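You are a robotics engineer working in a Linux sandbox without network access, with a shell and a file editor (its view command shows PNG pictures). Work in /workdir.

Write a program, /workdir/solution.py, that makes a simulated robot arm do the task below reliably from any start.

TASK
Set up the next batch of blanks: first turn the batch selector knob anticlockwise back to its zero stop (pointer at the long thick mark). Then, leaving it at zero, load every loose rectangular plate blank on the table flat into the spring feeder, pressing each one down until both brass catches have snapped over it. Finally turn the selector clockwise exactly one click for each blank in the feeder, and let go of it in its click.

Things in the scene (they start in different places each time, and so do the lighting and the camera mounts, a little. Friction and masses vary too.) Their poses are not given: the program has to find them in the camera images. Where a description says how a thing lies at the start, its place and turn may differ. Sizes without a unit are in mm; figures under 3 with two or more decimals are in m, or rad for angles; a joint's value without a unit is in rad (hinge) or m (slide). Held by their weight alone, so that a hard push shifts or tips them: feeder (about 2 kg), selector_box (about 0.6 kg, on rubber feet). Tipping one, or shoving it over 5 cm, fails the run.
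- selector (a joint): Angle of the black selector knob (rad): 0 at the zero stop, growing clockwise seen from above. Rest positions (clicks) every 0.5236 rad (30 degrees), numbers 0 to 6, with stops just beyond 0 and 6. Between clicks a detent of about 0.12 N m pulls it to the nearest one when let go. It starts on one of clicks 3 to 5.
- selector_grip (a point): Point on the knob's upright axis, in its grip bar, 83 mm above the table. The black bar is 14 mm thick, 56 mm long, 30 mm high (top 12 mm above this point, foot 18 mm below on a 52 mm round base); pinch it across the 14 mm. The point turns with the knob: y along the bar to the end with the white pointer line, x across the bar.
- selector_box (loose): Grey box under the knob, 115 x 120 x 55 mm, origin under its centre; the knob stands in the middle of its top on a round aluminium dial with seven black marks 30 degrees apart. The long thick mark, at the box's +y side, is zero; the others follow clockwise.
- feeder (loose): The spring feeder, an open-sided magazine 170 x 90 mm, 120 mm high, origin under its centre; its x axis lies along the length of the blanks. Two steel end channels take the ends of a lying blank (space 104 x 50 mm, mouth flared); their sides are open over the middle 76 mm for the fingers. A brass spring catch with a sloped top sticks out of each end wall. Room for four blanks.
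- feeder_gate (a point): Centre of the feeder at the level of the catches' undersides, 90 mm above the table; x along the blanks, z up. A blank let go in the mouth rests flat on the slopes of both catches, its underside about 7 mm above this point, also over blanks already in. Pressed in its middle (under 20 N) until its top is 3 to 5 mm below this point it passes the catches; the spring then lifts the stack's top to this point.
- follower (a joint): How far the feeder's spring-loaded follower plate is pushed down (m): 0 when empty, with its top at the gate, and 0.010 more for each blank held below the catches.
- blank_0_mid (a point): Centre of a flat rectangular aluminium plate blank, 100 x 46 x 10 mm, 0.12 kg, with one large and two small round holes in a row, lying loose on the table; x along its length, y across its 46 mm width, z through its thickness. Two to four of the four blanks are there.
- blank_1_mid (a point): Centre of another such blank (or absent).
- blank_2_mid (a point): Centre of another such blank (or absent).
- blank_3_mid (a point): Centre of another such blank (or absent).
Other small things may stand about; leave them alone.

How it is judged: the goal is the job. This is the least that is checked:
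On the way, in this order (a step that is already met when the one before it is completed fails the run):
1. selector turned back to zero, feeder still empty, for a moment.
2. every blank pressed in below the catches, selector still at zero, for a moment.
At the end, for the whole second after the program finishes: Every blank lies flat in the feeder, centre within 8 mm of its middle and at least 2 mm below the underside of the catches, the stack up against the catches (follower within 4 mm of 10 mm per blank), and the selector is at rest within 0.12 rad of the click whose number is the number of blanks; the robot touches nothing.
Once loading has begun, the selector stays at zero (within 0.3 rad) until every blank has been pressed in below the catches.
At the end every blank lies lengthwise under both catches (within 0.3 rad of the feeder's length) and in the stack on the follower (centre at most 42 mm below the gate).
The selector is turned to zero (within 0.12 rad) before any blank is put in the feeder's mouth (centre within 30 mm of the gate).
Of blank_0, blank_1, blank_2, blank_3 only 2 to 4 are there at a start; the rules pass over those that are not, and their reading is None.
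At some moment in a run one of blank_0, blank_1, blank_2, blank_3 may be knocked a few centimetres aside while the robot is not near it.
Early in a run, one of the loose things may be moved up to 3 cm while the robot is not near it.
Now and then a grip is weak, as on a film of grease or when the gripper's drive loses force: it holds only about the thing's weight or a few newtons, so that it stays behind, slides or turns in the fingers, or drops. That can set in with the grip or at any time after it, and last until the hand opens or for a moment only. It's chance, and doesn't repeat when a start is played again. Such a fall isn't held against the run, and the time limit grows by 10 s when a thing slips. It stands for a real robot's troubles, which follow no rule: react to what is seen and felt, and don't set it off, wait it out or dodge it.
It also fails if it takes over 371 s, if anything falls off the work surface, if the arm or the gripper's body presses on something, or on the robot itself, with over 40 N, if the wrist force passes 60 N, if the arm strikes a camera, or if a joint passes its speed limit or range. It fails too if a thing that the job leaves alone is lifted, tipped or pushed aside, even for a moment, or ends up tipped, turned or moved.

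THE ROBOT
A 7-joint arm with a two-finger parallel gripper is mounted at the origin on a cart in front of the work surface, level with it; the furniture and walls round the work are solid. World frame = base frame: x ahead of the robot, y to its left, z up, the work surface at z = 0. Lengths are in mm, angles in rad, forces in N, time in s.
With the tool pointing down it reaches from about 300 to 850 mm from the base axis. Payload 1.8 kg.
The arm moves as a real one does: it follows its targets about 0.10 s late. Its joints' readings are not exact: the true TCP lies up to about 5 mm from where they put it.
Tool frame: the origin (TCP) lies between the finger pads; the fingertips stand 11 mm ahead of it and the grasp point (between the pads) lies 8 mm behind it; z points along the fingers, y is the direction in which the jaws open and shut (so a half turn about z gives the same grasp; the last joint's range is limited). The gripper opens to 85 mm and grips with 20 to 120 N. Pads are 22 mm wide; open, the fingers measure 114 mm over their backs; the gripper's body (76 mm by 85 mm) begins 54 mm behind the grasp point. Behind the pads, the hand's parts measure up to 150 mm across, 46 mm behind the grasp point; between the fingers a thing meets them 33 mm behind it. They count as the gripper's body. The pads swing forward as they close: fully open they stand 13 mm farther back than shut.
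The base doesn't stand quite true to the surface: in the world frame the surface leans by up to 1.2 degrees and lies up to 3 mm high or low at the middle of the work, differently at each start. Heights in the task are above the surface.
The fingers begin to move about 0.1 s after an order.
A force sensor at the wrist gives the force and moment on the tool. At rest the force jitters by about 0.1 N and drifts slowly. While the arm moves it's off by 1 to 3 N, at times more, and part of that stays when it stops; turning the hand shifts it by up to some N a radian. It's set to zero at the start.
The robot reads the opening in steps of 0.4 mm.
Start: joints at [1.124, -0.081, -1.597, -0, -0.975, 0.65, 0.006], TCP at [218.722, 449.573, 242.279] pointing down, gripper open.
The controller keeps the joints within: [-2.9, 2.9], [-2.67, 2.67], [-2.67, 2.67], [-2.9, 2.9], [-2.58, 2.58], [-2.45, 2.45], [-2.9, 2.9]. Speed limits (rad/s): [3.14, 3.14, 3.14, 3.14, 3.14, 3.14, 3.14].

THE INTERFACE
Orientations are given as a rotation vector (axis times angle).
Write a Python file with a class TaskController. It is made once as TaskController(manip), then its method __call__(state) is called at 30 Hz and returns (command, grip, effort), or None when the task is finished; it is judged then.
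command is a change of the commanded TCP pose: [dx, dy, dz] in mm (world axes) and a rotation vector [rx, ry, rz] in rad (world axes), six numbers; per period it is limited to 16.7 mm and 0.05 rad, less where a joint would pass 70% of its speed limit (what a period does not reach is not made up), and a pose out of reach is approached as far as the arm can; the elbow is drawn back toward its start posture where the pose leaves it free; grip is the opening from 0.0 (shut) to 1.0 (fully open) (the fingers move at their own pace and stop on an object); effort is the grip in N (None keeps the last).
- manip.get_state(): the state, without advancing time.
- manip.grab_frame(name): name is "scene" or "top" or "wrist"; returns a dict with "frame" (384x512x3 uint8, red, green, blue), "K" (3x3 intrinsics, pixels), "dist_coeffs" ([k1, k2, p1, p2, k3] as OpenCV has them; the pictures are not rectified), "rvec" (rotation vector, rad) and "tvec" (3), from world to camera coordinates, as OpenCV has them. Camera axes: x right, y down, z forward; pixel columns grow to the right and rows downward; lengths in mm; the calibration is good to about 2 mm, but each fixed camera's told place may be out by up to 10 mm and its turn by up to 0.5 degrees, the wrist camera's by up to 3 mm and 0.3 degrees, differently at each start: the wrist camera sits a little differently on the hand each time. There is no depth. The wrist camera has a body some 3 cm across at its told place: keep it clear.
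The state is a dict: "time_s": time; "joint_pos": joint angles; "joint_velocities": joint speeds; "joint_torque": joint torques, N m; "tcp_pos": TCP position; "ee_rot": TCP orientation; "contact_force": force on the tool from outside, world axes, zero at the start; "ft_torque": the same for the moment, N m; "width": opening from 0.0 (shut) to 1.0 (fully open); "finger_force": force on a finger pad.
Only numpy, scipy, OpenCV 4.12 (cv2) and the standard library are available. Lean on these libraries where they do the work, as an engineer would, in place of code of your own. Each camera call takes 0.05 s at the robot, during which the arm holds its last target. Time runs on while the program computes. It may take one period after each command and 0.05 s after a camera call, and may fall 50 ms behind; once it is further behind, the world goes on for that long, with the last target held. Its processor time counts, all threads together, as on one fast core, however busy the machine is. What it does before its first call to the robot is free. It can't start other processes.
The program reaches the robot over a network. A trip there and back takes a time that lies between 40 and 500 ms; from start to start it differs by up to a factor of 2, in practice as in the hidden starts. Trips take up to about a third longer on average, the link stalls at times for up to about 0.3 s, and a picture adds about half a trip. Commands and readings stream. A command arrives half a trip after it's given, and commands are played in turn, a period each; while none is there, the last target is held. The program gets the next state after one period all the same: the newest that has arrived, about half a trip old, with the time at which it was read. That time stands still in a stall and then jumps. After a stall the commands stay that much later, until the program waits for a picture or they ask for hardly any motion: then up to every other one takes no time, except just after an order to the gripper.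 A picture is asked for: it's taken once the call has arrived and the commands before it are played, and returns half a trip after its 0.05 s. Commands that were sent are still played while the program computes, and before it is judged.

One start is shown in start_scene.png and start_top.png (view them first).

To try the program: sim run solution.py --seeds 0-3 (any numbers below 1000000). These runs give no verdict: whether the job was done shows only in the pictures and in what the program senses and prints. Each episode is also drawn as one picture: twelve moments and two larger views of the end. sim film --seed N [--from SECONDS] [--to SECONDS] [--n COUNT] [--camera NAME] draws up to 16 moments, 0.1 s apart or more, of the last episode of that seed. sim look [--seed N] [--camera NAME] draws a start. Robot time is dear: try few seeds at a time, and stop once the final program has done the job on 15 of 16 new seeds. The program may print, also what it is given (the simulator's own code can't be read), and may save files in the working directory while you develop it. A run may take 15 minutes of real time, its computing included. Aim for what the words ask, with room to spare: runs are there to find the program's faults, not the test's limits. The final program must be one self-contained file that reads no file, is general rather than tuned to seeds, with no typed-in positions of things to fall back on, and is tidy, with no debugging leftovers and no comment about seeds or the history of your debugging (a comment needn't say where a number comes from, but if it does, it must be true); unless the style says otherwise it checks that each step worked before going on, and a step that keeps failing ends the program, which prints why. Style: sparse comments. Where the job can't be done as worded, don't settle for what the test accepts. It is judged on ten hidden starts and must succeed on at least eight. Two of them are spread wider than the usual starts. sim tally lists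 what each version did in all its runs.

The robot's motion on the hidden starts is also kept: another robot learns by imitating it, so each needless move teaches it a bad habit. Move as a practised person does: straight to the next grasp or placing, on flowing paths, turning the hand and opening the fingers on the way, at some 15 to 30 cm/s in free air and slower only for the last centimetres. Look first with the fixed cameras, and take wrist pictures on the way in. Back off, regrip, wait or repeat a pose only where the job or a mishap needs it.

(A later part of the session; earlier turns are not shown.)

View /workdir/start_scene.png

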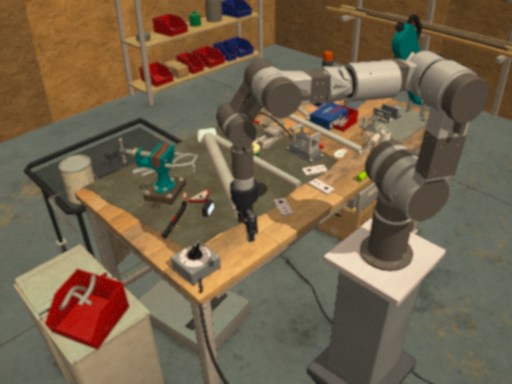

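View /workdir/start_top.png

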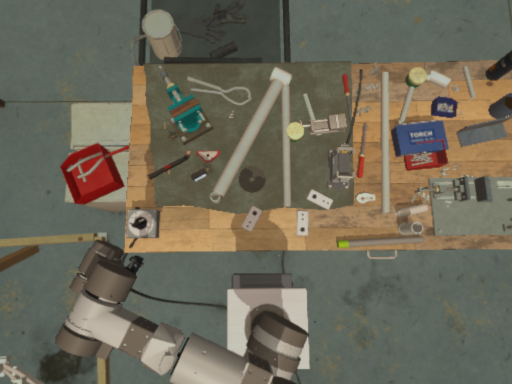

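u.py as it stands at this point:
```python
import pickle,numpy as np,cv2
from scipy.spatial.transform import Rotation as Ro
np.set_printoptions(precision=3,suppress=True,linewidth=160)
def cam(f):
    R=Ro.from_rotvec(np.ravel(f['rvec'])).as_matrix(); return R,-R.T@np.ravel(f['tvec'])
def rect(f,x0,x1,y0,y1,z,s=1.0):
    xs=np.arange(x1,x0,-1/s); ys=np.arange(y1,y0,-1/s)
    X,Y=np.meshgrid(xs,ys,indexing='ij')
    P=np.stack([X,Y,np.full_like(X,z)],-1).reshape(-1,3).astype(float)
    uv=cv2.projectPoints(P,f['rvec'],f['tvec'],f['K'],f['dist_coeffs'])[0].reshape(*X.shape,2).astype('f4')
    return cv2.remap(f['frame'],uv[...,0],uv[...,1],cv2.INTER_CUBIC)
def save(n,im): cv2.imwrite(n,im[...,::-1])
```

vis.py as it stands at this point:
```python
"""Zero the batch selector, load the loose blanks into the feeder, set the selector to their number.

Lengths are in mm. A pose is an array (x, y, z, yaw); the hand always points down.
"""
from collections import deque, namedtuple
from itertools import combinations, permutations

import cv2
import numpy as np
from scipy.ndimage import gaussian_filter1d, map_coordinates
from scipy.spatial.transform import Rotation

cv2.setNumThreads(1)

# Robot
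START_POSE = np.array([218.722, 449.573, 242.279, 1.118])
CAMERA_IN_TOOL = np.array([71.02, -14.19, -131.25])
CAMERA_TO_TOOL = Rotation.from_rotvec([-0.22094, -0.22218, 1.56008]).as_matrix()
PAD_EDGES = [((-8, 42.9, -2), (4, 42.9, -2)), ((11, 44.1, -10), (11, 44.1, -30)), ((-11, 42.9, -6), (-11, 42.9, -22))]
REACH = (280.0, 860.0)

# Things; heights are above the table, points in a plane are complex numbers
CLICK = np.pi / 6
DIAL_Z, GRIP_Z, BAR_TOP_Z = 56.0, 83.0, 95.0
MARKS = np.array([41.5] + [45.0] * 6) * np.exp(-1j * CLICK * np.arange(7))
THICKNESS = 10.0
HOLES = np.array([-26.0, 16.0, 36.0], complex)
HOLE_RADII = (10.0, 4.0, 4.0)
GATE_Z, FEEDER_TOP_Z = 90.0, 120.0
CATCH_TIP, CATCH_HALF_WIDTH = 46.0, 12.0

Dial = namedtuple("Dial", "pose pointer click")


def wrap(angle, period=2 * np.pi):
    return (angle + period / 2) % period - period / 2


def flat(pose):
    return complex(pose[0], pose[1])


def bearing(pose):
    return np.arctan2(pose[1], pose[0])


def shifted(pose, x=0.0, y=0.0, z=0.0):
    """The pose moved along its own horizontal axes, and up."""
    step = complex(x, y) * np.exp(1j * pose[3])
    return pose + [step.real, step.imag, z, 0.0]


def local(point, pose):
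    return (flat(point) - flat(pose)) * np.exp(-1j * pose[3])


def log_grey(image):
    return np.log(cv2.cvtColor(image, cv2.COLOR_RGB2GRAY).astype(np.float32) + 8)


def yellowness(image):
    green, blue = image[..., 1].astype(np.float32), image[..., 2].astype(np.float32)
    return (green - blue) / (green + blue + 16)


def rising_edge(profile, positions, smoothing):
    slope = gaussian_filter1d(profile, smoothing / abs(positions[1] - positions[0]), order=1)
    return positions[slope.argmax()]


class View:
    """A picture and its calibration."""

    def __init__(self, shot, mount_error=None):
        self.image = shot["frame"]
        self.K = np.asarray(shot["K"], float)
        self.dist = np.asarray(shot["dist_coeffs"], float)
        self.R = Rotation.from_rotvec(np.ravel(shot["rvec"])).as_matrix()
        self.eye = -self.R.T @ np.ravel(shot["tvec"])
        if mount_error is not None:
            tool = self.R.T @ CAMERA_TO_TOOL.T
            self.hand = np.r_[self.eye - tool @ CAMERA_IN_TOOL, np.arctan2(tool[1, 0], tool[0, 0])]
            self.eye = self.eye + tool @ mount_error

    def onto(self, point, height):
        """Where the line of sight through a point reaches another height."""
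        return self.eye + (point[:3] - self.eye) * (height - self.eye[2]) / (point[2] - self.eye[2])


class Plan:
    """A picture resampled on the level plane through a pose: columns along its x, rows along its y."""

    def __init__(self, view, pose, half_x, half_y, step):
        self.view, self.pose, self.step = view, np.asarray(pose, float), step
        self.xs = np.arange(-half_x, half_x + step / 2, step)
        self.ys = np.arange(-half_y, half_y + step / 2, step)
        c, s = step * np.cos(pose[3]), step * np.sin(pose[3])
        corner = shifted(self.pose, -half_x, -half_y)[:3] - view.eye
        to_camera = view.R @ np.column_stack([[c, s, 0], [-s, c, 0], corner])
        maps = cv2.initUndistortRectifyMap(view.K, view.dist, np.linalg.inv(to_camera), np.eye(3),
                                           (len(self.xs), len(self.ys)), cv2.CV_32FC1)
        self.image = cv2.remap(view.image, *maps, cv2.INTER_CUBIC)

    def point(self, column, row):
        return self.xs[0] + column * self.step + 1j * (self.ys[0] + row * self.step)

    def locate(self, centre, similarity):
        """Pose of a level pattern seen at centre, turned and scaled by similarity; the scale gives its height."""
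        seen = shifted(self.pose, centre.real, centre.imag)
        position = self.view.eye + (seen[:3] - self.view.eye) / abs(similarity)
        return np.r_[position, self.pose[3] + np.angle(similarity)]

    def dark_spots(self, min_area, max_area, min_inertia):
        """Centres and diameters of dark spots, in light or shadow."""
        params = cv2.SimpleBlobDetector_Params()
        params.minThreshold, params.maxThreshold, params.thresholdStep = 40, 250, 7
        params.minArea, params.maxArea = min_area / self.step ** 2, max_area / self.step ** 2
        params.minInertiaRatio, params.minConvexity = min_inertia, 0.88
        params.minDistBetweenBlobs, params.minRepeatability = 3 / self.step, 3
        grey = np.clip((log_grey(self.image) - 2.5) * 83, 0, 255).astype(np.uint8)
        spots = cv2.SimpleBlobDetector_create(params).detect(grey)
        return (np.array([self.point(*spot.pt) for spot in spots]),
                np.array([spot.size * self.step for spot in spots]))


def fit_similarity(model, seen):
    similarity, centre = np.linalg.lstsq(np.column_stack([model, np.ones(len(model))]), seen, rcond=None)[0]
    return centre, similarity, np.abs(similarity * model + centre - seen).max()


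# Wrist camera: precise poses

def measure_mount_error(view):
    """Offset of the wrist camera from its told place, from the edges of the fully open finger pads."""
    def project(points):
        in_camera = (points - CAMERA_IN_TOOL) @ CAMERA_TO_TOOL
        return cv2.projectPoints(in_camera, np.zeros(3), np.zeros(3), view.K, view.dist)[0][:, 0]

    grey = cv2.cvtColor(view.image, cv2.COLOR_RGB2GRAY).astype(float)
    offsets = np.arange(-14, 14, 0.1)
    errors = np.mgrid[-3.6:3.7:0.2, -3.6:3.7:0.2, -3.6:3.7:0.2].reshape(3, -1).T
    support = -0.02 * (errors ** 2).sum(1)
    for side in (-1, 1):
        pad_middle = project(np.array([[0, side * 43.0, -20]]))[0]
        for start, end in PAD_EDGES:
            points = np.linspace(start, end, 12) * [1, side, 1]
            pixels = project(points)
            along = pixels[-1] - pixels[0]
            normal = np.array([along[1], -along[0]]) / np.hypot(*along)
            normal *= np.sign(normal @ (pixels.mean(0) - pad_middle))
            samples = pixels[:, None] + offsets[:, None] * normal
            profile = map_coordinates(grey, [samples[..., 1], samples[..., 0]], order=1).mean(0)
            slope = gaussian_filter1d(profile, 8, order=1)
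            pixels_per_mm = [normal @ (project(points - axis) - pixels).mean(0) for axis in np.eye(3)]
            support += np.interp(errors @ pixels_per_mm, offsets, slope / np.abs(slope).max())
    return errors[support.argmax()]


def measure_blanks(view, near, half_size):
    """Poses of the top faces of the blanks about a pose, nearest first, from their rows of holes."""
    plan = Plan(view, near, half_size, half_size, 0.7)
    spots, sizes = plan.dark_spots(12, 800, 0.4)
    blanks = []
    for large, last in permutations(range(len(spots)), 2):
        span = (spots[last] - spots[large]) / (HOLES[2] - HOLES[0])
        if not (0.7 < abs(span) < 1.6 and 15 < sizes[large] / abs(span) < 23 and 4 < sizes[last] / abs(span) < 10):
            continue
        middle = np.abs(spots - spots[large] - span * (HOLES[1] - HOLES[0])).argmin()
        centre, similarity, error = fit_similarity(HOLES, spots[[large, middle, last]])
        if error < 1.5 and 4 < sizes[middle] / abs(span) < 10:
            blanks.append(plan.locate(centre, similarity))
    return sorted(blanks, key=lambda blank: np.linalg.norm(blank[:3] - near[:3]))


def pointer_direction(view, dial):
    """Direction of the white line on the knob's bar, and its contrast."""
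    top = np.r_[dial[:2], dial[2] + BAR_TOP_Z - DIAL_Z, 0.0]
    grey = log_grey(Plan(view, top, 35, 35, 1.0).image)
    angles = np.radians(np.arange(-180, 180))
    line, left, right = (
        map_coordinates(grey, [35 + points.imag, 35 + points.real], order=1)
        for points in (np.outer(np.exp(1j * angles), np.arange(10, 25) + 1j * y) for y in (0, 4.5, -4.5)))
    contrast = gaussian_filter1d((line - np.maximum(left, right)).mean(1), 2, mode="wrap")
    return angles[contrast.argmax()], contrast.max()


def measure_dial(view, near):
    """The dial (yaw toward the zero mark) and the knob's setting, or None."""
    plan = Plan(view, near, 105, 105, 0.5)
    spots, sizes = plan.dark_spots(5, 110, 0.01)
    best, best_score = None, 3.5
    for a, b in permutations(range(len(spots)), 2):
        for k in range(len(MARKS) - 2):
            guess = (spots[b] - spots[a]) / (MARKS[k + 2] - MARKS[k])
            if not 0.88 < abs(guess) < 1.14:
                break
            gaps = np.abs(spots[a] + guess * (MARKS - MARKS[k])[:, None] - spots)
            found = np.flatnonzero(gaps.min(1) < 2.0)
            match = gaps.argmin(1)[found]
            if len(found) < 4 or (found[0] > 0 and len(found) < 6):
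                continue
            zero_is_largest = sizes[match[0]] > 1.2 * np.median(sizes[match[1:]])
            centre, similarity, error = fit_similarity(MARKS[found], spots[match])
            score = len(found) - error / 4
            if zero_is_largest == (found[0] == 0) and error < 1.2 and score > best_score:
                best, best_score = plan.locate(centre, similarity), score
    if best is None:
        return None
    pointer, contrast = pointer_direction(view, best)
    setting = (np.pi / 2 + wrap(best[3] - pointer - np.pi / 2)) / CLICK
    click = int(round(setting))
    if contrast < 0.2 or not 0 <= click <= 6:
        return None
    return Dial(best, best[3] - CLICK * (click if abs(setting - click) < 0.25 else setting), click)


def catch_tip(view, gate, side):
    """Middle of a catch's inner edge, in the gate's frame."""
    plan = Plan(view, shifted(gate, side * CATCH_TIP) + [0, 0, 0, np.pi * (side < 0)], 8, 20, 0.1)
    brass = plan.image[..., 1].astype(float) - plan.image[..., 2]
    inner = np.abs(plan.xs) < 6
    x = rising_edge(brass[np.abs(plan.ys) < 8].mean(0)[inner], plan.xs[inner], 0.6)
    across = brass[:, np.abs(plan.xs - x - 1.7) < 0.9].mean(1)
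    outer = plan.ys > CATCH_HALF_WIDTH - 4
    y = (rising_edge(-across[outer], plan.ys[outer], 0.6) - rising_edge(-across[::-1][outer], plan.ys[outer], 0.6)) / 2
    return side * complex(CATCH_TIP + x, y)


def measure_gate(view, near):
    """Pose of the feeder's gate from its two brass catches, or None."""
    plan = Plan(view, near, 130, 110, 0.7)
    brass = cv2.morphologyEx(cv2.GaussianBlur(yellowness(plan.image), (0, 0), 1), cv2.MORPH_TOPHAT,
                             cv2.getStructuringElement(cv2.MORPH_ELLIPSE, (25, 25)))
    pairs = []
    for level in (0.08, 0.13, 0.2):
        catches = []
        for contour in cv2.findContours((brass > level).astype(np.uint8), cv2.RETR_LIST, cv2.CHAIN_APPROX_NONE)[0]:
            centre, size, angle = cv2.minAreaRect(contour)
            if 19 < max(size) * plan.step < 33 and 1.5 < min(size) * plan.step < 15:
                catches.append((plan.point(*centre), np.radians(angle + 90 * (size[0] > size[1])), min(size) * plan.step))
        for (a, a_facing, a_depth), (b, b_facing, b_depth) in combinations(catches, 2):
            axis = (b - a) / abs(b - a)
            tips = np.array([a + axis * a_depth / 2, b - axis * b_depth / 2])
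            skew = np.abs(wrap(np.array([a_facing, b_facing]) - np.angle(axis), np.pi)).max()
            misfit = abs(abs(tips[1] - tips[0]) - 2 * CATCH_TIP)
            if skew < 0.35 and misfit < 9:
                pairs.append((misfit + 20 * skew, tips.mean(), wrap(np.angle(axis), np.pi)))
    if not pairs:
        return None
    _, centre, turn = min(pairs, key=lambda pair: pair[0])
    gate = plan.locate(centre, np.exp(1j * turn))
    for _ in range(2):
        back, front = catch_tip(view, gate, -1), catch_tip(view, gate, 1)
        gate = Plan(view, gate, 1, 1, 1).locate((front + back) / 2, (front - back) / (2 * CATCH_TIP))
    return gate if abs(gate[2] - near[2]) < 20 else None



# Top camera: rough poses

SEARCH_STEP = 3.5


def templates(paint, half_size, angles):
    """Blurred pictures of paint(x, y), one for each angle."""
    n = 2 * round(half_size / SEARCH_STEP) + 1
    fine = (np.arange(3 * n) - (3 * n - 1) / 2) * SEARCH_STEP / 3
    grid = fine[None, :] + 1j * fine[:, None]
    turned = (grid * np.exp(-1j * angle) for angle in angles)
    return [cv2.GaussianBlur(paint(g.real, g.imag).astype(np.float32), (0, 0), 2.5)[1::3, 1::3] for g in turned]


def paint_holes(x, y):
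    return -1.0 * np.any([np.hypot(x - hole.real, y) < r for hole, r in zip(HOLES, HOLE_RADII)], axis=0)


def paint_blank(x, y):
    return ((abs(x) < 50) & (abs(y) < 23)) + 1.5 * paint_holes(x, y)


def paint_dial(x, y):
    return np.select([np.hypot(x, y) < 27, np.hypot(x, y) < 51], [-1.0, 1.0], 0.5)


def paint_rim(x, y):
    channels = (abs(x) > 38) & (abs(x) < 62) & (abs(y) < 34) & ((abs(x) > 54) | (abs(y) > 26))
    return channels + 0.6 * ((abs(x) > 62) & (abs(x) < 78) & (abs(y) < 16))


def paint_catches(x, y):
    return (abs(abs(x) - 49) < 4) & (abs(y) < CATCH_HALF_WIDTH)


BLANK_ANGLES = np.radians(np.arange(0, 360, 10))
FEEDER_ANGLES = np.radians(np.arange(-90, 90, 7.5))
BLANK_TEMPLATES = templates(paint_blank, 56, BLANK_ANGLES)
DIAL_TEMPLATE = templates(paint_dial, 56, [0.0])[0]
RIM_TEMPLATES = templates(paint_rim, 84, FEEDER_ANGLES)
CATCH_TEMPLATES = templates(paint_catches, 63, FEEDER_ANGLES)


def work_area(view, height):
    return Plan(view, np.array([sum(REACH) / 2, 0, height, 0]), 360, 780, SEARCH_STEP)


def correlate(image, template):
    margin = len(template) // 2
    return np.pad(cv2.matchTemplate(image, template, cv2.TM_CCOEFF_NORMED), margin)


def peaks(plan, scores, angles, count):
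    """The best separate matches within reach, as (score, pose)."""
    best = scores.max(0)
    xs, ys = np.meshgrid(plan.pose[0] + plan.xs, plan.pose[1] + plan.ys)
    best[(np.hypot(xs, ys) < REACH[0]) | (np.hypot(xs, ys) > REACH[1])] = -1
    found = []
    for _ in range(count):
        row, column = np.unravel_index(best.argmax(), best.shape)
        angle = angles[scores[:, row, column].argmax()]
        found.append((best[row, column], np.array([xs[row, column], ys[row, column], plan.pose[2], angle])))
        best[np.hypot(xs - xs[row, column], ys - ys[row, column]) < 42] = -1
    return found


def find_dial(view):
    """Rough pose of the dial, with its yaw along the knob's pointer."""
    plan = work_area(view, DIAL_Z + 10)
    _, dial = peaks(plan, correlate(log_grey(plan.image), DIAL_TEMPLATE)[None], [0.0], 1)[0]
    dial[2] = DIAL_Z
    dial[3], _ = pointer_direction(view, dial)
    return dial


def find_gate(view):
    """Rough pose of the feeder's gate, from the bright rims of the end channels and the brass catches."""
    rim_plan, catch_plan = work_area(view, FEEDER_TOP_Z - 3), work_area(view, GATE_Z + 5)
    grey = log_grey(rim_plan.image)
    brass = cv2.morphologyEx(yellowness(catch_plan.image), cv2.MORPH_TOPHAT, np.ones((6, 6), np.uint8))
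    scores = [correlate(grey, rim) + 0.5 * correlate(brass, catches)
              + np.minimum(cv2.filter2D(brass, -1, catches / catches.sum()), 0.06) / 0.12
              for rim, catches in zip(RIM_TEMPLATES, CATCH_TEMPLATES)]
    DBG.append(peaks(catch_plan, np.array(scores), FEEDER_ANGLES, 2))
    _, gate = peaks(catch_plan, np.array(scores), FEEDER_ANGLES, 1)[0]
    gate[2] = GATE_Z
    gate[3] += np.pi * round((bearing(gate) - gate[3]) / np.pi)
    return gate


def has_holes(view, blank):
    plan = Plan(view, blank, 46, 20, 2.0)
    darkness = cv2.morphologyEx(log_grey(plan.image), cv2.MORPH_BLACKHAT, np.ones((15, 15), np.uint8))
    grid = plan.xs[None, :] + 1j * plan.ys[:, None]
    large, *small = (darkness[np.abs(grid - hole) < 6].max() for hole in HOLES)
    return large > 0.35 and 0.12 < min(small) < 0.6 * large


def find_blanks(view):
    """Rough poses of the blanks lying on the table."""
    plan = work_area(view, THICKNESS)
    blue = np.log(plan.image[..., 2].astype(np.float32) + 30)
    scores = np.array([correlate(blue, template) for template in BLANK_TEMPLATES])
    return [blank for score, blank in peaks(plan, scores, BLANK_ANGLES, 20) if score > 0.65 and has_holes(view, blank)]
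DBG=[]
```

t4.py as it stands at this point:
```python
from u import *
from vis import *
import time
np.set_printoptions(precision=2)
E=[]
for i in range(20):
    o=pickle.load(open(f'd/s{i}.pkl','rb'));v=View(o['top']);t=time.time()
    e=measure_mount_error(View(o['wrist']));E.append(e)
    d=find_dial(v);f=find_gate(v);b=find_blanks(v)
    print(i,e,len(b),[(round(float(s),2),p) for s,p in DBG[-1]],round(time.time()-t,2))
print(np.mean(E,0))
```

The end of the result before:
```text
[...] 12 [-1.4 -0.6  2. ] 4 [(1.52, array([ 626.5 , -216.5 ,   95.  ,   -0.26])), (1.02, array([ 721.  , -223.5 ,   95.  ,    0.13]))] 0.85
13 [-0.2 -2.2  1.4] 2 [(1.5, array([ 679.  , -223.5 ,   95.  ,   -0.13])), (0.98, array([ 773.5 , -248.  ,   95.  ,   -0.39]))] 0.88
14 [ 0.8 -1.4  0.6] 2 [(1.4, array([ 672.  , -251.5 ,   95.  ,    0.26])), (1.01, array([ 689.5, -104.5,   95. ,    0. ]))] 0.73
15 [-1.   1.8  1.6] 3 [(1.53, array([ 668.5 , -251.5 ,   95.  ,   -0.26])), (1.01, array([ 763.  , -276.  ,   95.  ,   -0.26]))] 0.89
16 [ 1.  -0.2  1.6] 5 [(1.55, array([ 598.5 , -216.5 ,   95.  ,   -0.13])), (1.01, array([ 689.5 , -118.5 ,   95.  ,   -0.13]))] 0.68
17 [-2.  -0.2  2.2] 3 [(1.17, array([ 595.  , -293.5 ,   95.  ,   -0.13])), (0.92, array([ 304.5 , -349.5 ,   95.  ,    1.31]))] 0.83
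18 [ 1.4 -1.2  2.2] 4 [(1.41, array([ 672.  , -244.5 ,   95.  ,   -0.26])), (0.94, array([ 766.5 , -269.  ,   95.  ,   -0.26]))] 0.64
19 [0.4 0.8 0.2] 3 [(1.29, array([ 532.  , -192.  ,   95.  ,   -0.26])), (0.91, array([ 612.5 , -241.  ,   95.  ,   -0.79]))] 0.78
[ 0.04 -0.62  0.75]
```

```bash
cd /workdir; python3 - <<'E'
s=open('vis.py').read()
a=s.index("def find_gate");b=s.index("    DBG.append")
s=s[:a]+'''def find_gate(view):
    """Rough pose of the feeder's gate: bright channel rims, brass catches and the plain follower between."""
    rim_plan, catch_plan = work_area(view, FEEDER_TOP_Z - 3), work_area(view, GATE_Z + 5)
    grey = log_grey(rim_plan.image)
    brass = cv2.morphologyEx(yellowness(catch_plan.image), cv2.MORPH_TOPHAT, np.ones((6, 6), np.uint8))
    detail = cv2.morphologyEx(log_grey(catch_plan.image), cv2.MORPH_GRADIENT, np.ones((2, 2), np.uint8))
    scores = [correlate(grey, rim) + correlate(brass, catches) - 2.5 * cv2.filter2D(detail, -1, plain / plain.sum())
              for rim, catches, plain in zip(RIM_TEMPLATES, CATCH_TEMPLATES, FOLLOWER_TEMPLATES)]
'''+s[b:]
s=s.replace("BLANK_ANGLES = ",'''def paint_follower(x, y):
    return (abs(x) < 32) & (abs(y) < 13)


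BLANK_ANGLES = ''').replace("CATCH_TEMPLATES = templates(paint_catches, 63, FEEDER_ANGLES)","CATCH_TEMPLATES = templates(paint_catches, 63, FEEDER_ANGLES)\nFOLLOWER_TEMPLATES = templates(paint_follower, 38, FEEDER_ANGLES)")
open('vis.py','w').write(s)
E
python3 t4.py; python3 -c "
from u import *
from vis import *
for i in range(20):
  o=pickle.load(open(f'd/s{i}.pkl','rb'));v=View(o['top'])
  plan = work_area(v, THICKNESS);blue = np.log(plan.image[..., 2].astype(np.float32) + 30)
  sc=np.array([correlate(blue, t) for t in BLANK_TEMPLATES])
  for s,b in peaks(plan,sc,BLANK_ANGLES,40):
    if s<.85 and has_holes(v,b): print(i,s,b)
"
```

```text
0 [ 1.2 -1.8  0.8] 4 [(1.07, array([ 542.5 , -279.5 ,   95.  ,   -0.39])), (0.7, array([ 696.5, -118.5,   95. ,    0. ]))] 1.72
1 [0.8 1.2 0.4] 4 [(1.25, array([ 626.5 , -244.5 ,   95.  ,    0.26])), (0.66, array([ 682.5, -104.5,   95. ,    0. ]))] 0.63
2 [ 1.8 -1.2  0. ] 4 [(1.16, array([ 640.5 , -202.5 ,   95.  ,   -0.26])), (0.61, array([ 735.  , -223.5 ,   95.  ,   -0.13]))] 0.53
3 [-0.6 -1.   1.2] 2 [(1.2, array([ 598.5, -272.5,   95. ,    0. ])), (0.73, array([ 693. , -125.5,   95. ,    0. ]))] 0.58
4 [-1.2 -0.8 -1.8] 3 [(1.22, array([ 665.  , -206.  ,   95.  ,   -0.26])), (0.69, array([ 682.5, -115. ,   95. ,    0. ]))] 0.61
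5 [-2.6 -1.4 -0.6] 4 [(1.05, array([ 637.  , -283.  ,   95.  ,   -0.13])), (0.77, array([ 686.  , -115.  ,   95.  ,   -0.13]))] 0.65
6 [-0.4 -1.8  2.2] 2 [(1.31, array([ 644.  , -244.5 ,   95.  ,   -0.13])), (0.69, array([ 696.5, -122. ,   95. ,    0. ]))] 0.58
7 [-0.4  0.   1. ] 4 [(1.22, array([ 665.  , -248.  ,   95.  ,   -0.13])), (0.77, array([ 696.5, -115. ,   95. ,    0. ]))] 0.6
8 [0.4 0.2 0.8] 3 [(1.29, array([ 546.  , -262.  ,   95.  ,    0.13])), (0.74, array([ 689.5, -122. ,   95. ,    0. ]))] 0.52
9 [-0.4 -2.   0.8] 4 [(1.32, array([ 665.  , -234.  ,   95.  ,    0.13])), (0.71, array([ 700., -115.,   95.,    0.]))] 0.66
10 [ 1.2  1.  -1.2] 3 [(1.16, array([ 626.5 , -227.  ,   95.  ,   -0.26])), (0.74, array([ 689.5, -115. ,   95. ,    0. ]))] 0.63
11 [ 2.  -1.6 -0.4] 4 [(1.1, array([ 637.  , -230.5 ,   95.  ,   -0.26])), (0.58, array([ 675.5, -115. ,   95. ,    0. ]))] 0.93
12 [-1.4 -0.6  2. ] 4 [(1.34, array([ 626.5 , -216.5 ,   95.  ,   -0.26])), (0.75, array([ 693. , -111.5,   95. ,    0. ]))] 0.59
13 [-0.2 -2.2  1.4] 2 [(1.27, array([ 679.  , -223.5 ,   95.  ,   -0.13])), (0.62, array([ 560.  , -360.  ,   95.  ,    0.13]))] 0.68
14 [ 0.8 -1.4  0.6] 2 [(1.19, array([ 672.  , -251.5 ,   95.  ,    0.26])), (0.78, array([ 689.5, -108. ,   95. ,    0. ]))] 0.61
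15 [-1.   1.8  1.6] 3 [(1.34, array([ 668.5 , -251.5 ,   95.  ,   -0.26])), (0.74, array([ 689.5, -115. ,   95. ,    0. ]))] 0.59
16 [ 1.  -0.2  1.6] 5 [(1.38, array([ 598.5 , -216.5 ,   95.  ,   -0.13])), (0.72, array([ 689.5, -125.5,   95. ,    0. ]))] 0.53
17 [-2.  -0.2  2.2] 3 [(0.92, array([ 595.  , -293.5 ,   95.  ,   -0.13])), (0.55, array([ 679.  , -111.5 ,   95.  ,   -0.13]))] 0.56
18 [ 1.4 -1.2  2.2] 4 [(1.17, array([ 672.  , -244.5 ,   95.  ,   -0.26])), (0.72, array([ 689.5, -111.5,   95. ,    0. ]))] 0.53
19 [0.4 0.8 0.2] 3 [(1.1, array([ 532.  , -192.  ,   95.  ,   -0.26])), (0.73, array([ 696.5, -108. ,   95. ,    0. ]))] 0.57
[ 0.04 -0.62  0.75]
9 0.49600428 [ 374.5   -622.5     10.       3.316]
13 0.5087843 [ 371.    -615.5     10.       3.316]
16 0.66666543 [ 532.    -440.5     10.       5.061]
```

```bash
cd /workdir; python3 - <<'E'
s=open('vis.py').read()
s=s.replace("    DBG.append(peaks(catch_plan, np.array(scores), FEEDER_ANGLES, 2))\n","").replace("DBG=[]\n","")
a=s.index("def has_holes")
s=s[:a]+'''def hole_evidence(view, blank):
    """Darkness of the large hole, up to 1; zero unless the two small ones show as well."""
    plan = Plan(view, blank, 46, 20, 2.0)
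    darkness = cv2.morphologyEx(log_grey(plan.image), cv2.MORPH_BLACKHAT, np.ones((15, 15), np.uint8))
    grid = plan.xs[None, :] + 1j * plan.ys[:, None]
    large, *small = (darkness[np.abs(grid - hole) < 6].max() for hole in HOLES)
    return min(large, 1.0) if 0.1 < min(small) < 0.6 * large else 0.0


def find_blanks(view):
    """Rough poses of the blanks lying on the table."""
    plan = work_area(view, THICKNESS)
    blue = np.log(plan.image[..., 2].astype(np.float32) + 30)
    scores = np.array([correlate(blue, template) for template in BLANK_TEMPLATES])
    return [blank for score, blank in peaks(plan, scores, BLANK_ANGLES, 25)
            if score + 0.4 * hole_evidence(view, blank) > 0.97]
'''
open('vis.py','w').write(s)
E
cat > ctl.py <<'E'


# Control

PERIOD = 1 / 30
SPEED, TURN_RATE = 260.0, 1.2
BLEND = np.hanning(14)[1:-1] / np.hanning(14).sum()
WRIST_RANGE = 2.8
TRIES = 4

KNOB_OPENING, BLANK_OPENING = 0.45, 0.68
KNOB_EFFORT, BLANK_EFFORT = 50.0, 80.0
SHUT_TIP = 11.0
GRASP_HEIGHT = 1.0  # TCP over a held blank's top face
PRESS_DEPTH = 6.5


class Failure(Exception):
    pass


def within_wrist_range(pose, turn=0.0):
    return max(abs(pose[3] - bearing(pose)), abs(pose[3] + turn - bearing(pose))) < WRIST_RANGE


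def equivalent_grasps(pose, turn=0.0):
    """The half-turn twins of a hand pose from which the wrist can also make the given turn."""
    twins = (np.r_[pose[:3], wrap(pose[3], np.pi) + k * np.pi] for k in (-1, 0, 1))
    return [twin for twin in twins if within_wrist_range(twin, turn)]


class TaskController:
    """Runs the job as a generator that yields one hand pose per period."""

    def __init__(self, manip):
        self.manip = manip
        self.state = None
        self.pose = START_POSE
        self.targets = deque([START_POSE] * len(BLEND), len(BLEND))
        self.grip, self.effort = 1.0, KNOB_EFFORT
        self.mount_error = np.zeros(3)
        self.dial = self.gate = None
        self.loose, self.ruled_out = [], []
        self.loaded = 0
        self.steps = self.job()

    def __call__(self, state):
        self.state = state
        try:
            pose = next(self.steps)
        except StopIteration:
            return None
        except Failure as failure:
            print(f"Giving up: {failure}")
            return None
        step, self.pose = pose - self.pose, pose
        return np.r_[step[:3], 0, 0, step[3]], self.grip, self.effort

    # Motion

    def advance(self, target):
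        self.targets.append(target)
        return BLEND @ np.array(self.targets)

    def hold(self, seconds):
        for _ in range(round(seconds / PERIOD)):
            yield self.advance(self.targets[-1])

    def follow(self, legs, stop=lambda: False, settle=True):
        """Move through (pose, speed) legs with rounded corners; False if the stop condition came true."""
        poses, times = [self.targets[-1]], [0.0]
        for pose, speed in legs:
            step = pose - poses[-1]
            times.append(times[-1] + max(np.linalg.norm(step[:3]) / speed, abs(step[3]) / TURN_RATE, 1e-6))
            poses.append(pose)
        ticks = np.arange(1, np.ceil(times[-1] / PERIOD) + 1 + settle * len(BLEND)) * PERIOD
        for target in np.column_stack([np.interp(ticks, times, axis) for axis in np.transpose(poses)]):
            if stop():
                return False
            yield self.advance(target)
        return True

    def route(self, goal):
        """Legs straight to the goal, arched over the feeder and the selector."""
        start = self.targets[-1]
        line = np.linspace(start, goal, 25)
        floor = np.full(len(line), -np.inf)
        for thing, radius, clearance in ((self.gate, 150, 58), (self.dial, 110, 65)):
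            floor[np.hypot(*(line[:, :2] - thing[:2]).T) < radius] = thing[2] + clearance
        if abs(flat(goal) - flat(start)) > 70:
            floor[0] = max(floor[0], 60)
        raised = [np.r_[pose[:2], height, pose[3]] for pose, height in zip(line, floor) if height > pose[2]]
        return [(pose, SPEED) for pose in raised + [goal]]

    def lower(self, legs, max_force):
        """Follow legs downward; on meeting more than max_force, halt where the hand is and return False."""
        baseline = self.state["contact_force"][2]
        if (yield from self.follow(legs, lambda: self.state["contact_force"][2] - baseline > max_force)):
            return True
        halt = np.r_[self.pose[:2], min(self.state["tcp_pos"][2] + 0.5, self.pose[2] + 16), self.pose[3]]
        self.targets.extend([halt] * len(BLEND))
        yield halt
        return False

    def close(self, effort):
        """Shut the fingers and return the gap between them once they have stopped."""
        self.grip, self.effort = 0.0, effort
        opening = self.state["width"]
        widths = deque(maxlen=3)
        for _ in range(60):
            yield from self.hold(PERIOD)
            if not widths or self.state["time_s"] > widths[-1][0]:
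                widths.append((self.state["time_s"], self.state["width"]))
            if len(widths) == 3 and widths[0][1] < opening - 0.02 and abs(widths[0][1] - widths[-1][1]) < 0.003:
                break
        return self.gap()

    def release(self, opening):
        self.grip = opening
        yield from self.hold(0.2)

    def gap(self):
        return 85 * self.state["width"]

    def holding_blank(self):
        return 42 < self.gap() < 51

    # Looking

    def look(self):
        return View(self.manip.grab_frame("wrist"), self.mount_error)

    def survey(self):
        blanks = find_blanks(View(self.manip.grab_frame("top")))
        self.loose = [blank for blank in blanks if not self.on_feeder(blank)
                      and all(abs(flat(blank) - flat(place)) > 12 for place in self.ruled_out)]

    def on_feeder(self, blank):
        offset = local(blank, self.gate)
        return abs(offset.real) < 85 and abs(offset.imag) < 55

    # Selector

    def knob_view(self, direction, turn):
        """Pose from which to read the dial on the way to a grasp along the bar."""
        grasp = np.r_[self.dial[:3], direction]
        grasps = equivalent_grasps(grasp, turn) or equivalent_grasps(grasp)
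        return shifted(min(grasps, key=lambda pose: abs(pose[3] - self.targets[-1][3])), x=-40, z=105)

    def read_dial(self):
        for _ in range(TRIES):
            reading = measure_dial(self.look(), self.dial)
            if reading is not None:
                self.dial = reading.pose
                return reading
            yield from self.follow([(shifted(self.targets[-1], x=-15, z=35), SPEED)])
        raise Failure("the selector's dial cannot be read")

    def turn_knob(self, reading, click):
        """Pinch the bar, turn it as far toward the click as the wrist allows, let go and rise."""
        bar = np.r_[reading.pose[:2], reading.pose[2] + GRIP_Z - DIAL_Z, reading.pointer]
        turn = (reading.click - click) * CLICK + wrap(reading.pose[3] - reading.click * CLICK - reading.pointer)
        while not equivalent_grasps(bar, turn):
            turn -= np.sign(turn) * CLICK
        grasp = min(equivalent_grasps(bar, turn), key=lambda pose: abs(pose[3] - self.targets[-1][3]))
        self.grip = KNOB_OPENING
        yield from self.follow([(shifted(grasp, z=45), 200)], settle=False)
        if (yield from self.lower([(shifted(grasp, z=20), 120), (grasp, 70)], 15)):
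            if 10 < (yield from self.close(KNOB_EFFORT)) < 20:
                yield from self.follow([(grasp + [0, 0, 0, turn], SPEED)])
            yield from self.release(KNOB_OPENING)
        here = self.targets[-1]
        yield from self.follow([(shifted(here, z=35), 200), (shifted(here, x=-40, z=78), SPEED)])

    def set_selector(self, click):
        reading = yield from self.read_dial()
        for _ in range(TRIES):
            yield from self.turn_knob(reading, click)
            reading = yield from self.read_dial()
            if abs(wrap(reading.pose[3] - click * CLICK - reading.pointer)) < 0.01:
                return
            print(f"The selector is near click {reading.click}, not in click {click}")
        raise Failure(f"the selector does not go into click {click}")

    # Blanks

    def grasp_of(self, blank):
        """The grasp that needs least turning and keeps the wrist camera off the feeder."""
        def cost(pose):
            camera = local(shifted(pose, CAMERA_IN_TOOL[0], -CAMERA_IN_TOOL[1]), self.gate)
            blocked = abs(camera.real) < 105 and abs(camera.imag) < 65
            return abs(pose[3] - self.targets[-1][3]) + 1.5 * abs(pose[3] - self.gate[3]) + 20 * blocked
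        return min(equivalent_grasps(shifted(blank, z=GRASP_HEIGHT)), key=cost)

    def inspect(self, rough, height=85):
        """Fly in toward a blank and measure it on the way; None if it isn't thereabouts."""
        self.grip = BLANK_OPENING
        for _ in range(TRIES):
            lookout = shifted(self.grasp_of(rough), x=-45, z=height)
            if abs(local(lookout, self.gate)) < 150:
                lookout[2] = max(lookout[2], self.gate[2] + 60)
            yield from self.follow(self.route(lookout))
            found = [blank for blank in measure_blanks(self.look(), rough, 60 + 0.8 * height)
                     if not self.in_feeder(blank)
                     and all(abs(flat(blank) - flat(other)) > 25 for other in self.loose)]
            if found and abs(local(found[0], rough)) < 50:
                return found[0]
            if found:
                rough, height = found[0], 85
            elif height < 200:
                height = 200
            else:
                break
        return None

    def in_feeder(self, blank):
        return (abs(local(blank, self.gate)) < 12 and abs(wrap(blank[3] - self.gate[3], np.pi)) < 0.2
                and blank[2] < self.gate[2] + 30)

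    def pick(self, blank):
        grasp = self.grasp_of(blank)
        self.grip = BLANK_OPENING
        yield from self.follow(self.route(shifted(grasp, z=40)), settle=False)
        yield from self.lower([(shifted(grasp, z=12), 130), (grasp, 45)], 10)
        yield from self.close(BLANK_EFFORT)
        return self.holding_blank()

    def carry(self, blank):
        """Bring the held blank beside the feeder and measure both; its pose in the hand, or None if lost."""
        side = 1 if local(blank, self.gate).imag > 0 else -1
        for extra in range(TRIES):
            lookout = shifted(self.gate, x=-55 - 5 * extra, y=side * (68 + 12 * extra), z=68 + 45 * extra)
            if not (yield from self.follow(self.route(lookout), lambda: not self.holding_blank())):
                return None
            view = self.look()
            gate = measure_gate(view, self.gate)
            if gate is not None:
                gate[3] = self.gate[3] + wrap(gate[3] - self.gate[3], np.pi)
                self.gate = gate
                return view
        raise Failure("the feeder's catches cannot be seen")

    def seat_in_hand(self, view):
        """The held blank's pose relative to the hand, or None if it hangs askew."""
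        top = shifted(view.hand, z=-GRASP_HEIGHT)
        for blank in measure_blanks(view, top, 70)[:1]:
            offset = local(view.onto(blank, top[2]), view.hand)
            print("HELD", offset, blank[2] - top[2], wrap(blank[3] - view.hand[3], np.pi))
            if abs(blank[2] - top[2]) < 6 and abs(offset) < 15:
                return offset, wrap(blank[3] - view.hand[3], np.pi)
        return None

    def press_down(self, level):
        """From over the mouth, press until a blank that would lie at the gate with the hand at level is past the catches."""
        legs = [(shifted(level, z=24), 110), (shifted(level, z=0), 45), (shifted(level, z=-PRESS_DEPTH), 18)]
        yield from self.lower(legs, 32)

    def rise_and_look(self):
        """Leave the feeder; the top blank's state: 'latched', 'resting' in the mouth, or None."""
        here = self.targets[-1]
        clear = np.r_[here[:2], self.gate[2] + 52, here[3]]
        yield from self.follow([(clear, SPEED), (shifted(clear, x=-40, z=15), SPEED)])
        view = self.look()
        blanks = [blank for blank in measure_blanks(view, self.gate, 70) if self.in_feeder(blank)]
        gate = measure_gate(view, self.gate)
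        print("SEAT", blanks and blanks[0] - self.gate, gate is not None and gate - self.gate)
        if not blanks:
            return None
        if gate is not None and abs(gate[2] - self.gate[2]) < 6 and abs(blanks[0][2] - gate[2]) < 6:
            return "latched"
        return "resting"

    def press_home(self):
        """Press a blank resting in the mouth past the catches with shut fingertips."""
        level = shifted(self.gate, z=SHUT_TIP)
        for _ in range(TRIES):
            self.grip = 0.0
            yield from self.follow(self.route(shifted(level, z=50)))
            yield from self.press_down(level)
            if (yield from self.rise_and_look()) == "latched":
                return
        raise Failure("a blank does not go past the catches")

    def insert(self, offset, turn):
        """Press the held blank into the feeder; False if it got lost on the way."""
        level = shifted(self.gate + [0, 0, GRASP_HEIGHT, -turn], -offset.real, -offset.imag)
        yield from self.follow([(shifted(level, z=58), 220)], settle=False)
        yield from self.press_down(level)
        held = self.holding_blank()
        yield from self.release(BLANK_OPENING)
        outcome = yield from self.rise_and_look()
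        if outcome == "resting":
            print("The blank rests above the catches")
            yield from self.press_home()
        return outcome == "resting" or (held and outcome == "latched")

    def put_back(self, blank):
        grasp = self.grasp_of(blank)
        yield from self.follow(self.route(shifted(grasp, z=60)), lambda: not self.holding_blank(), settle=False)
        if self.holding_blank():
            self.effort = 20.0
            yield from self.lower([(shifted(grasp, z=30), 80), (shifted(grasp, z=1), 30)], 10)

    def recover(self):
        """Find a blank that has left the hand; None if it turned up in the feeder and is now pressed in."""
        place = np.r_[self.state["tcp_pos"][:2], THICKNESS, self.pose[3]]
        yield from self.release(BLANK_OPENING)
        blank = yield from self.inspect(place, 85 if self.pose[2] < 60 else 130)
        if blank is not None:
            return blank
        known = self.loose
        yield from self.step_aside()
        new = [blank for blank in self.loose if all(abs(flat(blank) - flat(other)) > 25 for other in known)]
        if new:
            self.loose = [blank for blank in self.loose if blank is not new[0]]
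            blank = yield from self.inspect(new[0])
            if blank is not None:
                return blank
        yield from self.follow(self.route(shifted(self.gate, z=60)), settle=False)
        if (yield from self.rise_and_look()) != "resting":
            raise Failure("a dropped blank cannot be found")
        yield from self.press_home()
        return None

    def step_aside(self):
        """Take the arm out of the top camera's way and find the loose blanks afresh."""
        yield from self.follow(self.route(START_POSE))
        self.survey()

    def load(self, blank):
        for _ in range(TRIES + 1):
            if (yield from self.pick(blank)):
                view = yield from self.carry(blank)
                seat = view and self.seat_in_hand(view)
                if seat and (yield from self.insert(*seat)):
                    return
                if view and not seat:
                    yield from self.put_back(blank)
            print("The blank slipped")
            blank = yield from self.recover()
            if blank is None:
                return
        raise Failure("a blank keeps slipping from the fingers")

    def load_all(self):
        while self.loose:
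            self.loose.sort(key=lambda blank: abs(flat(blank) - flat(self.pose)))
            rough = self.loose.pop(0)
            blank = yield from self.inspect(rough)
            if blank is None:
                self.ruled_out.append(rough)
                yield from self.step_aside()
                continue
            yield from self.load(blank)
            self.loaded += 1

    def job(self):
        self.mount_error = measure_mount_error(View(self.manip.grab_frame("wrist")))
        top = View(self.manip.grab_frame("top"))
        self.dial, self.gate, self.loose = find_dial(top), find_gate(top), find_blanks(top)
        if not self.loose:
            raise Failure("no blanks to be seen")

        self.grip = KNOB_OPENING
        yield from self.follow(self.route(self.knob_view(self.dial[3], 4 * CLICK)))
        yield from self.set_selector(0)

        while self.loose:
            yield from self.load_all()
            self.grip = KNOB_OPENING
            yield from self.follow(self.route(self.knob_view(self.dial[3], -self.loaded * CLICK)))
            self.survey()
        yield from self.set_selector(self.loaded)
        print(f"Loaded {self.loaded} blanks and set the selector to {self.loaded}")
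E
cat > devtail.py <<'E'


import pickle as _pk, os as _os
np.set_printoptions(precision=2,suppress=True,linewidth=160)
_TC=TaskController
class _M:
    def __init__(s,m,o): s.m=m;s.o=o
    def get_state(s): return s.m.get_state()
    def grab_frame(s,c):
        f=s.m.grab_frame(c); o=s.o; o.pics.append(dict(f,cam=c,t=o.state['time_s'],pose=o.pose,where=o.where(),gate=o.gate,dial=o.dial)); return f
class TaskController(_TC):
    def __init__(s,m):
        s.log=[];s.pics=[];s.saved=0;_TC.__init__(s,_M(m,s))
    def where(s):
        import sys
        n=[];f=sys._getframe(2)
        while f and f.f_code.co_name!='__call__': n.append(f.f_code.co_name);f=f.f_back
        return '/'.join(n[::-1])
    def dump(s):
        k='%08.3f'%s.pics[1]['tvec'][2]
        if not s.saved: print('KEY',k,s.mount_error)
        s.saved=1
        _pk.dump((s.log,s.pics,s.mount_error),open('/workdir/d/r_%s.pkl'%k,'wb'))
    def __call__(s,st):
        r=_TC.__call__(s,st)
        g=s.steps;n=[]
        while g is not None and hasattr(g,'gi_code'): n.append(g.gi_code.co_name);g=g.gi_yieldfrom
        s.log.append((st,s.pose,s.grip,'/'.join(n)))
        if r is None or (len(s.log)%300==0 and DUMP): s.dump()
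        return r
DUMP=True
E
cat > mk.sh <<'E'
cat vis.py ctl.py > solution.py; cat solution.py devtail.py > dev.py
E
sh mk.sh; time sim run dev.py --seeds 0
```

```text
seed 0: ran (31.57 s, 1.0 s of it while the program computed)
  peaks (forces smoothed over 0.04 s; joint_speed as a share of its limit): {'wrist_N': 7.69, 'joint_speed': 0.39}
  printed:
    KEY 1318.869 [ 1.2 -1.8  0.8]
    HELD (0.44241008022015005+0.11925871400792912j) -1.1469659655866735 -0.00039160269301952155
    SEAT [ 0.04 -0.09 -3.69  3.14] [-0.04 -0.31  2.84 -0.  ]
    The blank rests above the catches
    SEAT [-2.28  1.05 -3.51 -3.14] [-0.09 -0.42  2.8   0.  ]
    SEAT [-2.83  1.37 -3.42 -3.14] [-0.17 -0.4   2.59  0.  ]
    SEAT [-2.83  1.36 -3.59 -3.14] [-0.1  -0.54  2.59  0.  ]
    SEAT [-2.85  1.35 -3.66 -3.14] [-0.15 -0.4   2.38 -0.  ]
    Giving up: a blank does not go past the catches
seed 0 drawn, picture: /workdir/pics/film_23_0.png
1 run

real	2m26.306s
user	0m0.042s
sys	0m0.024s
```

```bash
cd /workdir; cat > sh.py <<'E'
import sys
from u import *
log,P,e=pickle.load(open(f'd/r_{sys.argv[1]}.pkl','rb'))
if sys.argv[2]=='pics':
    Q=P[int(sys.argv[3]):int(sys.argv[4])] if len(sys.argv)>3 else P
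    im=[]
    for f in Q:
        a=f['frame'].copy();cv2.putText(a,'%d %.1f %s'%([id(x) for x in P].index(id(f)),f['t'],f['where'][-45:]),(3,14),0,.45,(255,255,0),1);im.append(a)
    while len(im)%4: im.append(im[0]*0)
    save('m.png',np.vstack([np.hstack(im[i:i+4]) for i in range(0,len(im),4)]))
elif sys.argv[2]=='steps':
    last=None
    for st,p,g,w in log:
        if w!=last: print('%.2f'%st['time_s'],p,st['tcp_pos']-p[:3],'%.1f'%(st['width']*85),st['contact_force'],w);last=w
else:
    for st,p,g,w in log[::int(sys.argv[4]) if len(sys.argv)>4 else 1]:
        if float(sys.argv[2])<=st['time_s']<=float(sys.argv[3]): print('%.2f'%st['time_s'],p,st['tcp_pos'],'%.1f %.0f'%(st['width']*85,st['finger_force']),st['contact_force'],st['ft_torque'],w[-25:])
E
python3 sh.py 1318.869 pics; python3 sh.py 1318.869 steps
```

View /workdir/m.png

```text
0.00 [218.753 449.575 242.261   1.118] [-3.113 -5.155 -9.085] 85.2 [0. 0. 0.] job/follow
3.03 [355.782 458.377 160.961  -0.436] [-10.272  -5.082  -4.118] 38.1 [ 4.292 -5.188  0.152] job/set_selector/turn_knob/follow
3.56 [369.32  447.371 145.326  -0.459] [-14.894  10.533  13.837] 38.1 [ 2.903 -5.076 -0.286] job/set_selector/turn_knob/lower/follow
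4.47 [384.53  435.005  82.836  -0.484] [ 0.407 -0.524  2.357] 38.1 [ 3.343 -4.881 -0.885] job/set_selector/turn_knob/close/hold
4.97 [384.53  435.005  82.836  -0.483] [ 0.533 -0.414  0.417] 13.3 [ 2.502 -6.708  4.344] job/set_selector/turn_knob/follow
7.13 [384.53  435.005  82.836   1.611] [ 0.626 -0.446  0.404] 13.3 [-3.983 -2.81   6.089] job/set_selector/turn_knob/release/hold
7.33 [384.53  435.005  82.895   1.611] [ 0.633 -0.445  0.346] 13.3 [-3.589 -3.125  5.183] job/set_selector/turn_knob/follow
8.16 [386.138 394.966 160.815   1.611] [ 2.127 11.397  1.346] 38.1 [-2.47  -0.575  1.425] job/load_all/inspect/follow
9.70 [438.861 182.26   95.947   1.92 ] [-5.84  12.148  3.08 ] 57.8 [-3.994  1.443 -0.313] job/load_all/load/pick/follow
10.22 [427.125 200.541  74.81    1.885] [ 11.239 -18.793  20.918] 57.8 [-3.845 -0.797 -0.167] job/load_all/load/pick/lower/follow
11.12 [415.133 219.22   13.289   1.849] [ 0.516 -0.128  1.756] 57.8 [-3.542 -0.791 -0.488] job/load_all/load/pick/close/hold
11.56 [415.133 219.22   13.366   1.849] [2.159 1.085 1.006] 43.1 [-2.685  0.167  2.218] job/load_all/load/carry/follow
14.03 [ 517.722 -195.692  157.994   -0.393] [-4.016 10.051 -2.807] 43.1 [ 2.763 -6.086 -1.395] job/load_all/load/insert/follow
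14.71 [ 529.988 -256.17   152.074   -0.322] [-9.886 50.241  5.384] 43.1 [ 2.848 -3.492 -1.25 ] job/load_all/load/insert/press_down/lower/follow
16.33 [ 535.566 -283.675   84.929   -0.29 ] [ 0.327 -0.485  0.75 ] 43.1 [ 3.913 -4.429  4.2  ] job/load_all/load/insert/release/hold
16.53 [ 535.566 -283.675   85.005   -0.29 ] [ 0.325 -0.479  0.183] 43.1 [ 3.763 -4.546  4.189] job/load_all/load/insert/rise_and_look/follow
17.34 [ 497.315 -272.24   157.418   -0.29 ] [19.426 -4.582  1.485] 57.8 [ 3.351 -4.904  0.662] job/load_all/load/insert/press_home/follow
18.16 [ 536.024 -283.688  151.397   -0.291] [-12.449   1.167  -2.033] 8.6 [ 4.072 -4.817 -0.811] job/load_all/load/insert/press_home/press_down/lower/follow
19.69 [ 536.024 -283.688   95.005   -0.291] [ 0.465 -0.249  1.7  ] 0.0 [ 2.917 -3.769  3.989] job/load_all/load/insert/press_home/rise_and_look/follow
20.46 [ 497.777 -272.238  157.418   -0.291] [11.763 -1.212  2.219] 0.0 [ 1.941 -3.741  0.366] job/load_all/load/insert/press_home/follow
21.27 [ 536.024 -283.688  151.397   -0.291] [-12.438   1.193  -1.752] 0.0 [ 4.95  -4.331  0.064] job/load_all/load/insert/press_home/press_down/lower/follow
22.80 [ 536.024 -283.688   95.005   -0.291] [ 0.463 -0.247  1.696] 0.0 [ 2.853 -3.486  3.644] job/load_all/load/insert/press_home/rise_and_look/follow
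23.57 [ 497.777 -272.238  157.418   -0.291] [11.66  -1.159  2.193] 0.0 [ 3.16  -4.059  0.404] job/load_all/load/insert/press_home/follow
24.38 [ 536.024 -283.688  151.397   -0.291] [-31.188   8.029   2.373] 0.0 [ 3.229 -4.07   0.059] job/load_all/load/insert/press_home/press_down/lower/follow
25.91 [ 536.024 -283.688   95.005   -0.291] [ 0.068 -0.126  3.021] 0.0 [ 3.353 -4.308  1.06 ] job/load_all/load/insert/press_home/rise_and_look/follow
26.68 [ 497.777 -272.238  157.418   -0.291] [20.748 -4.032 -1.672] 0.0 [ 3.341 -3.416  1.723] job/load_all/load/insert/press_home/follow
27.52 [ 536.024 -283.688  151.397   -0.291] [-27.607   6.333   1.375] 0.0 [ 3.305 -4.116  0.062] job/load_all/load/insert/press_home/press_down/lower/follow
29.06 [ 536.024 -283.688   95.005   -0.291] [-0.447  0.238  3.581] 0.0 [ 3.165 -3.93  -0.108] job/load_all/load/insert/press_home/rise_and_look/follow
29.82 [ 497.705 -272.216  157.429   -0.291] [ 28.913  -6.857 -12.695] 0.0 [ 4.943 -3.26   1.063] job
```

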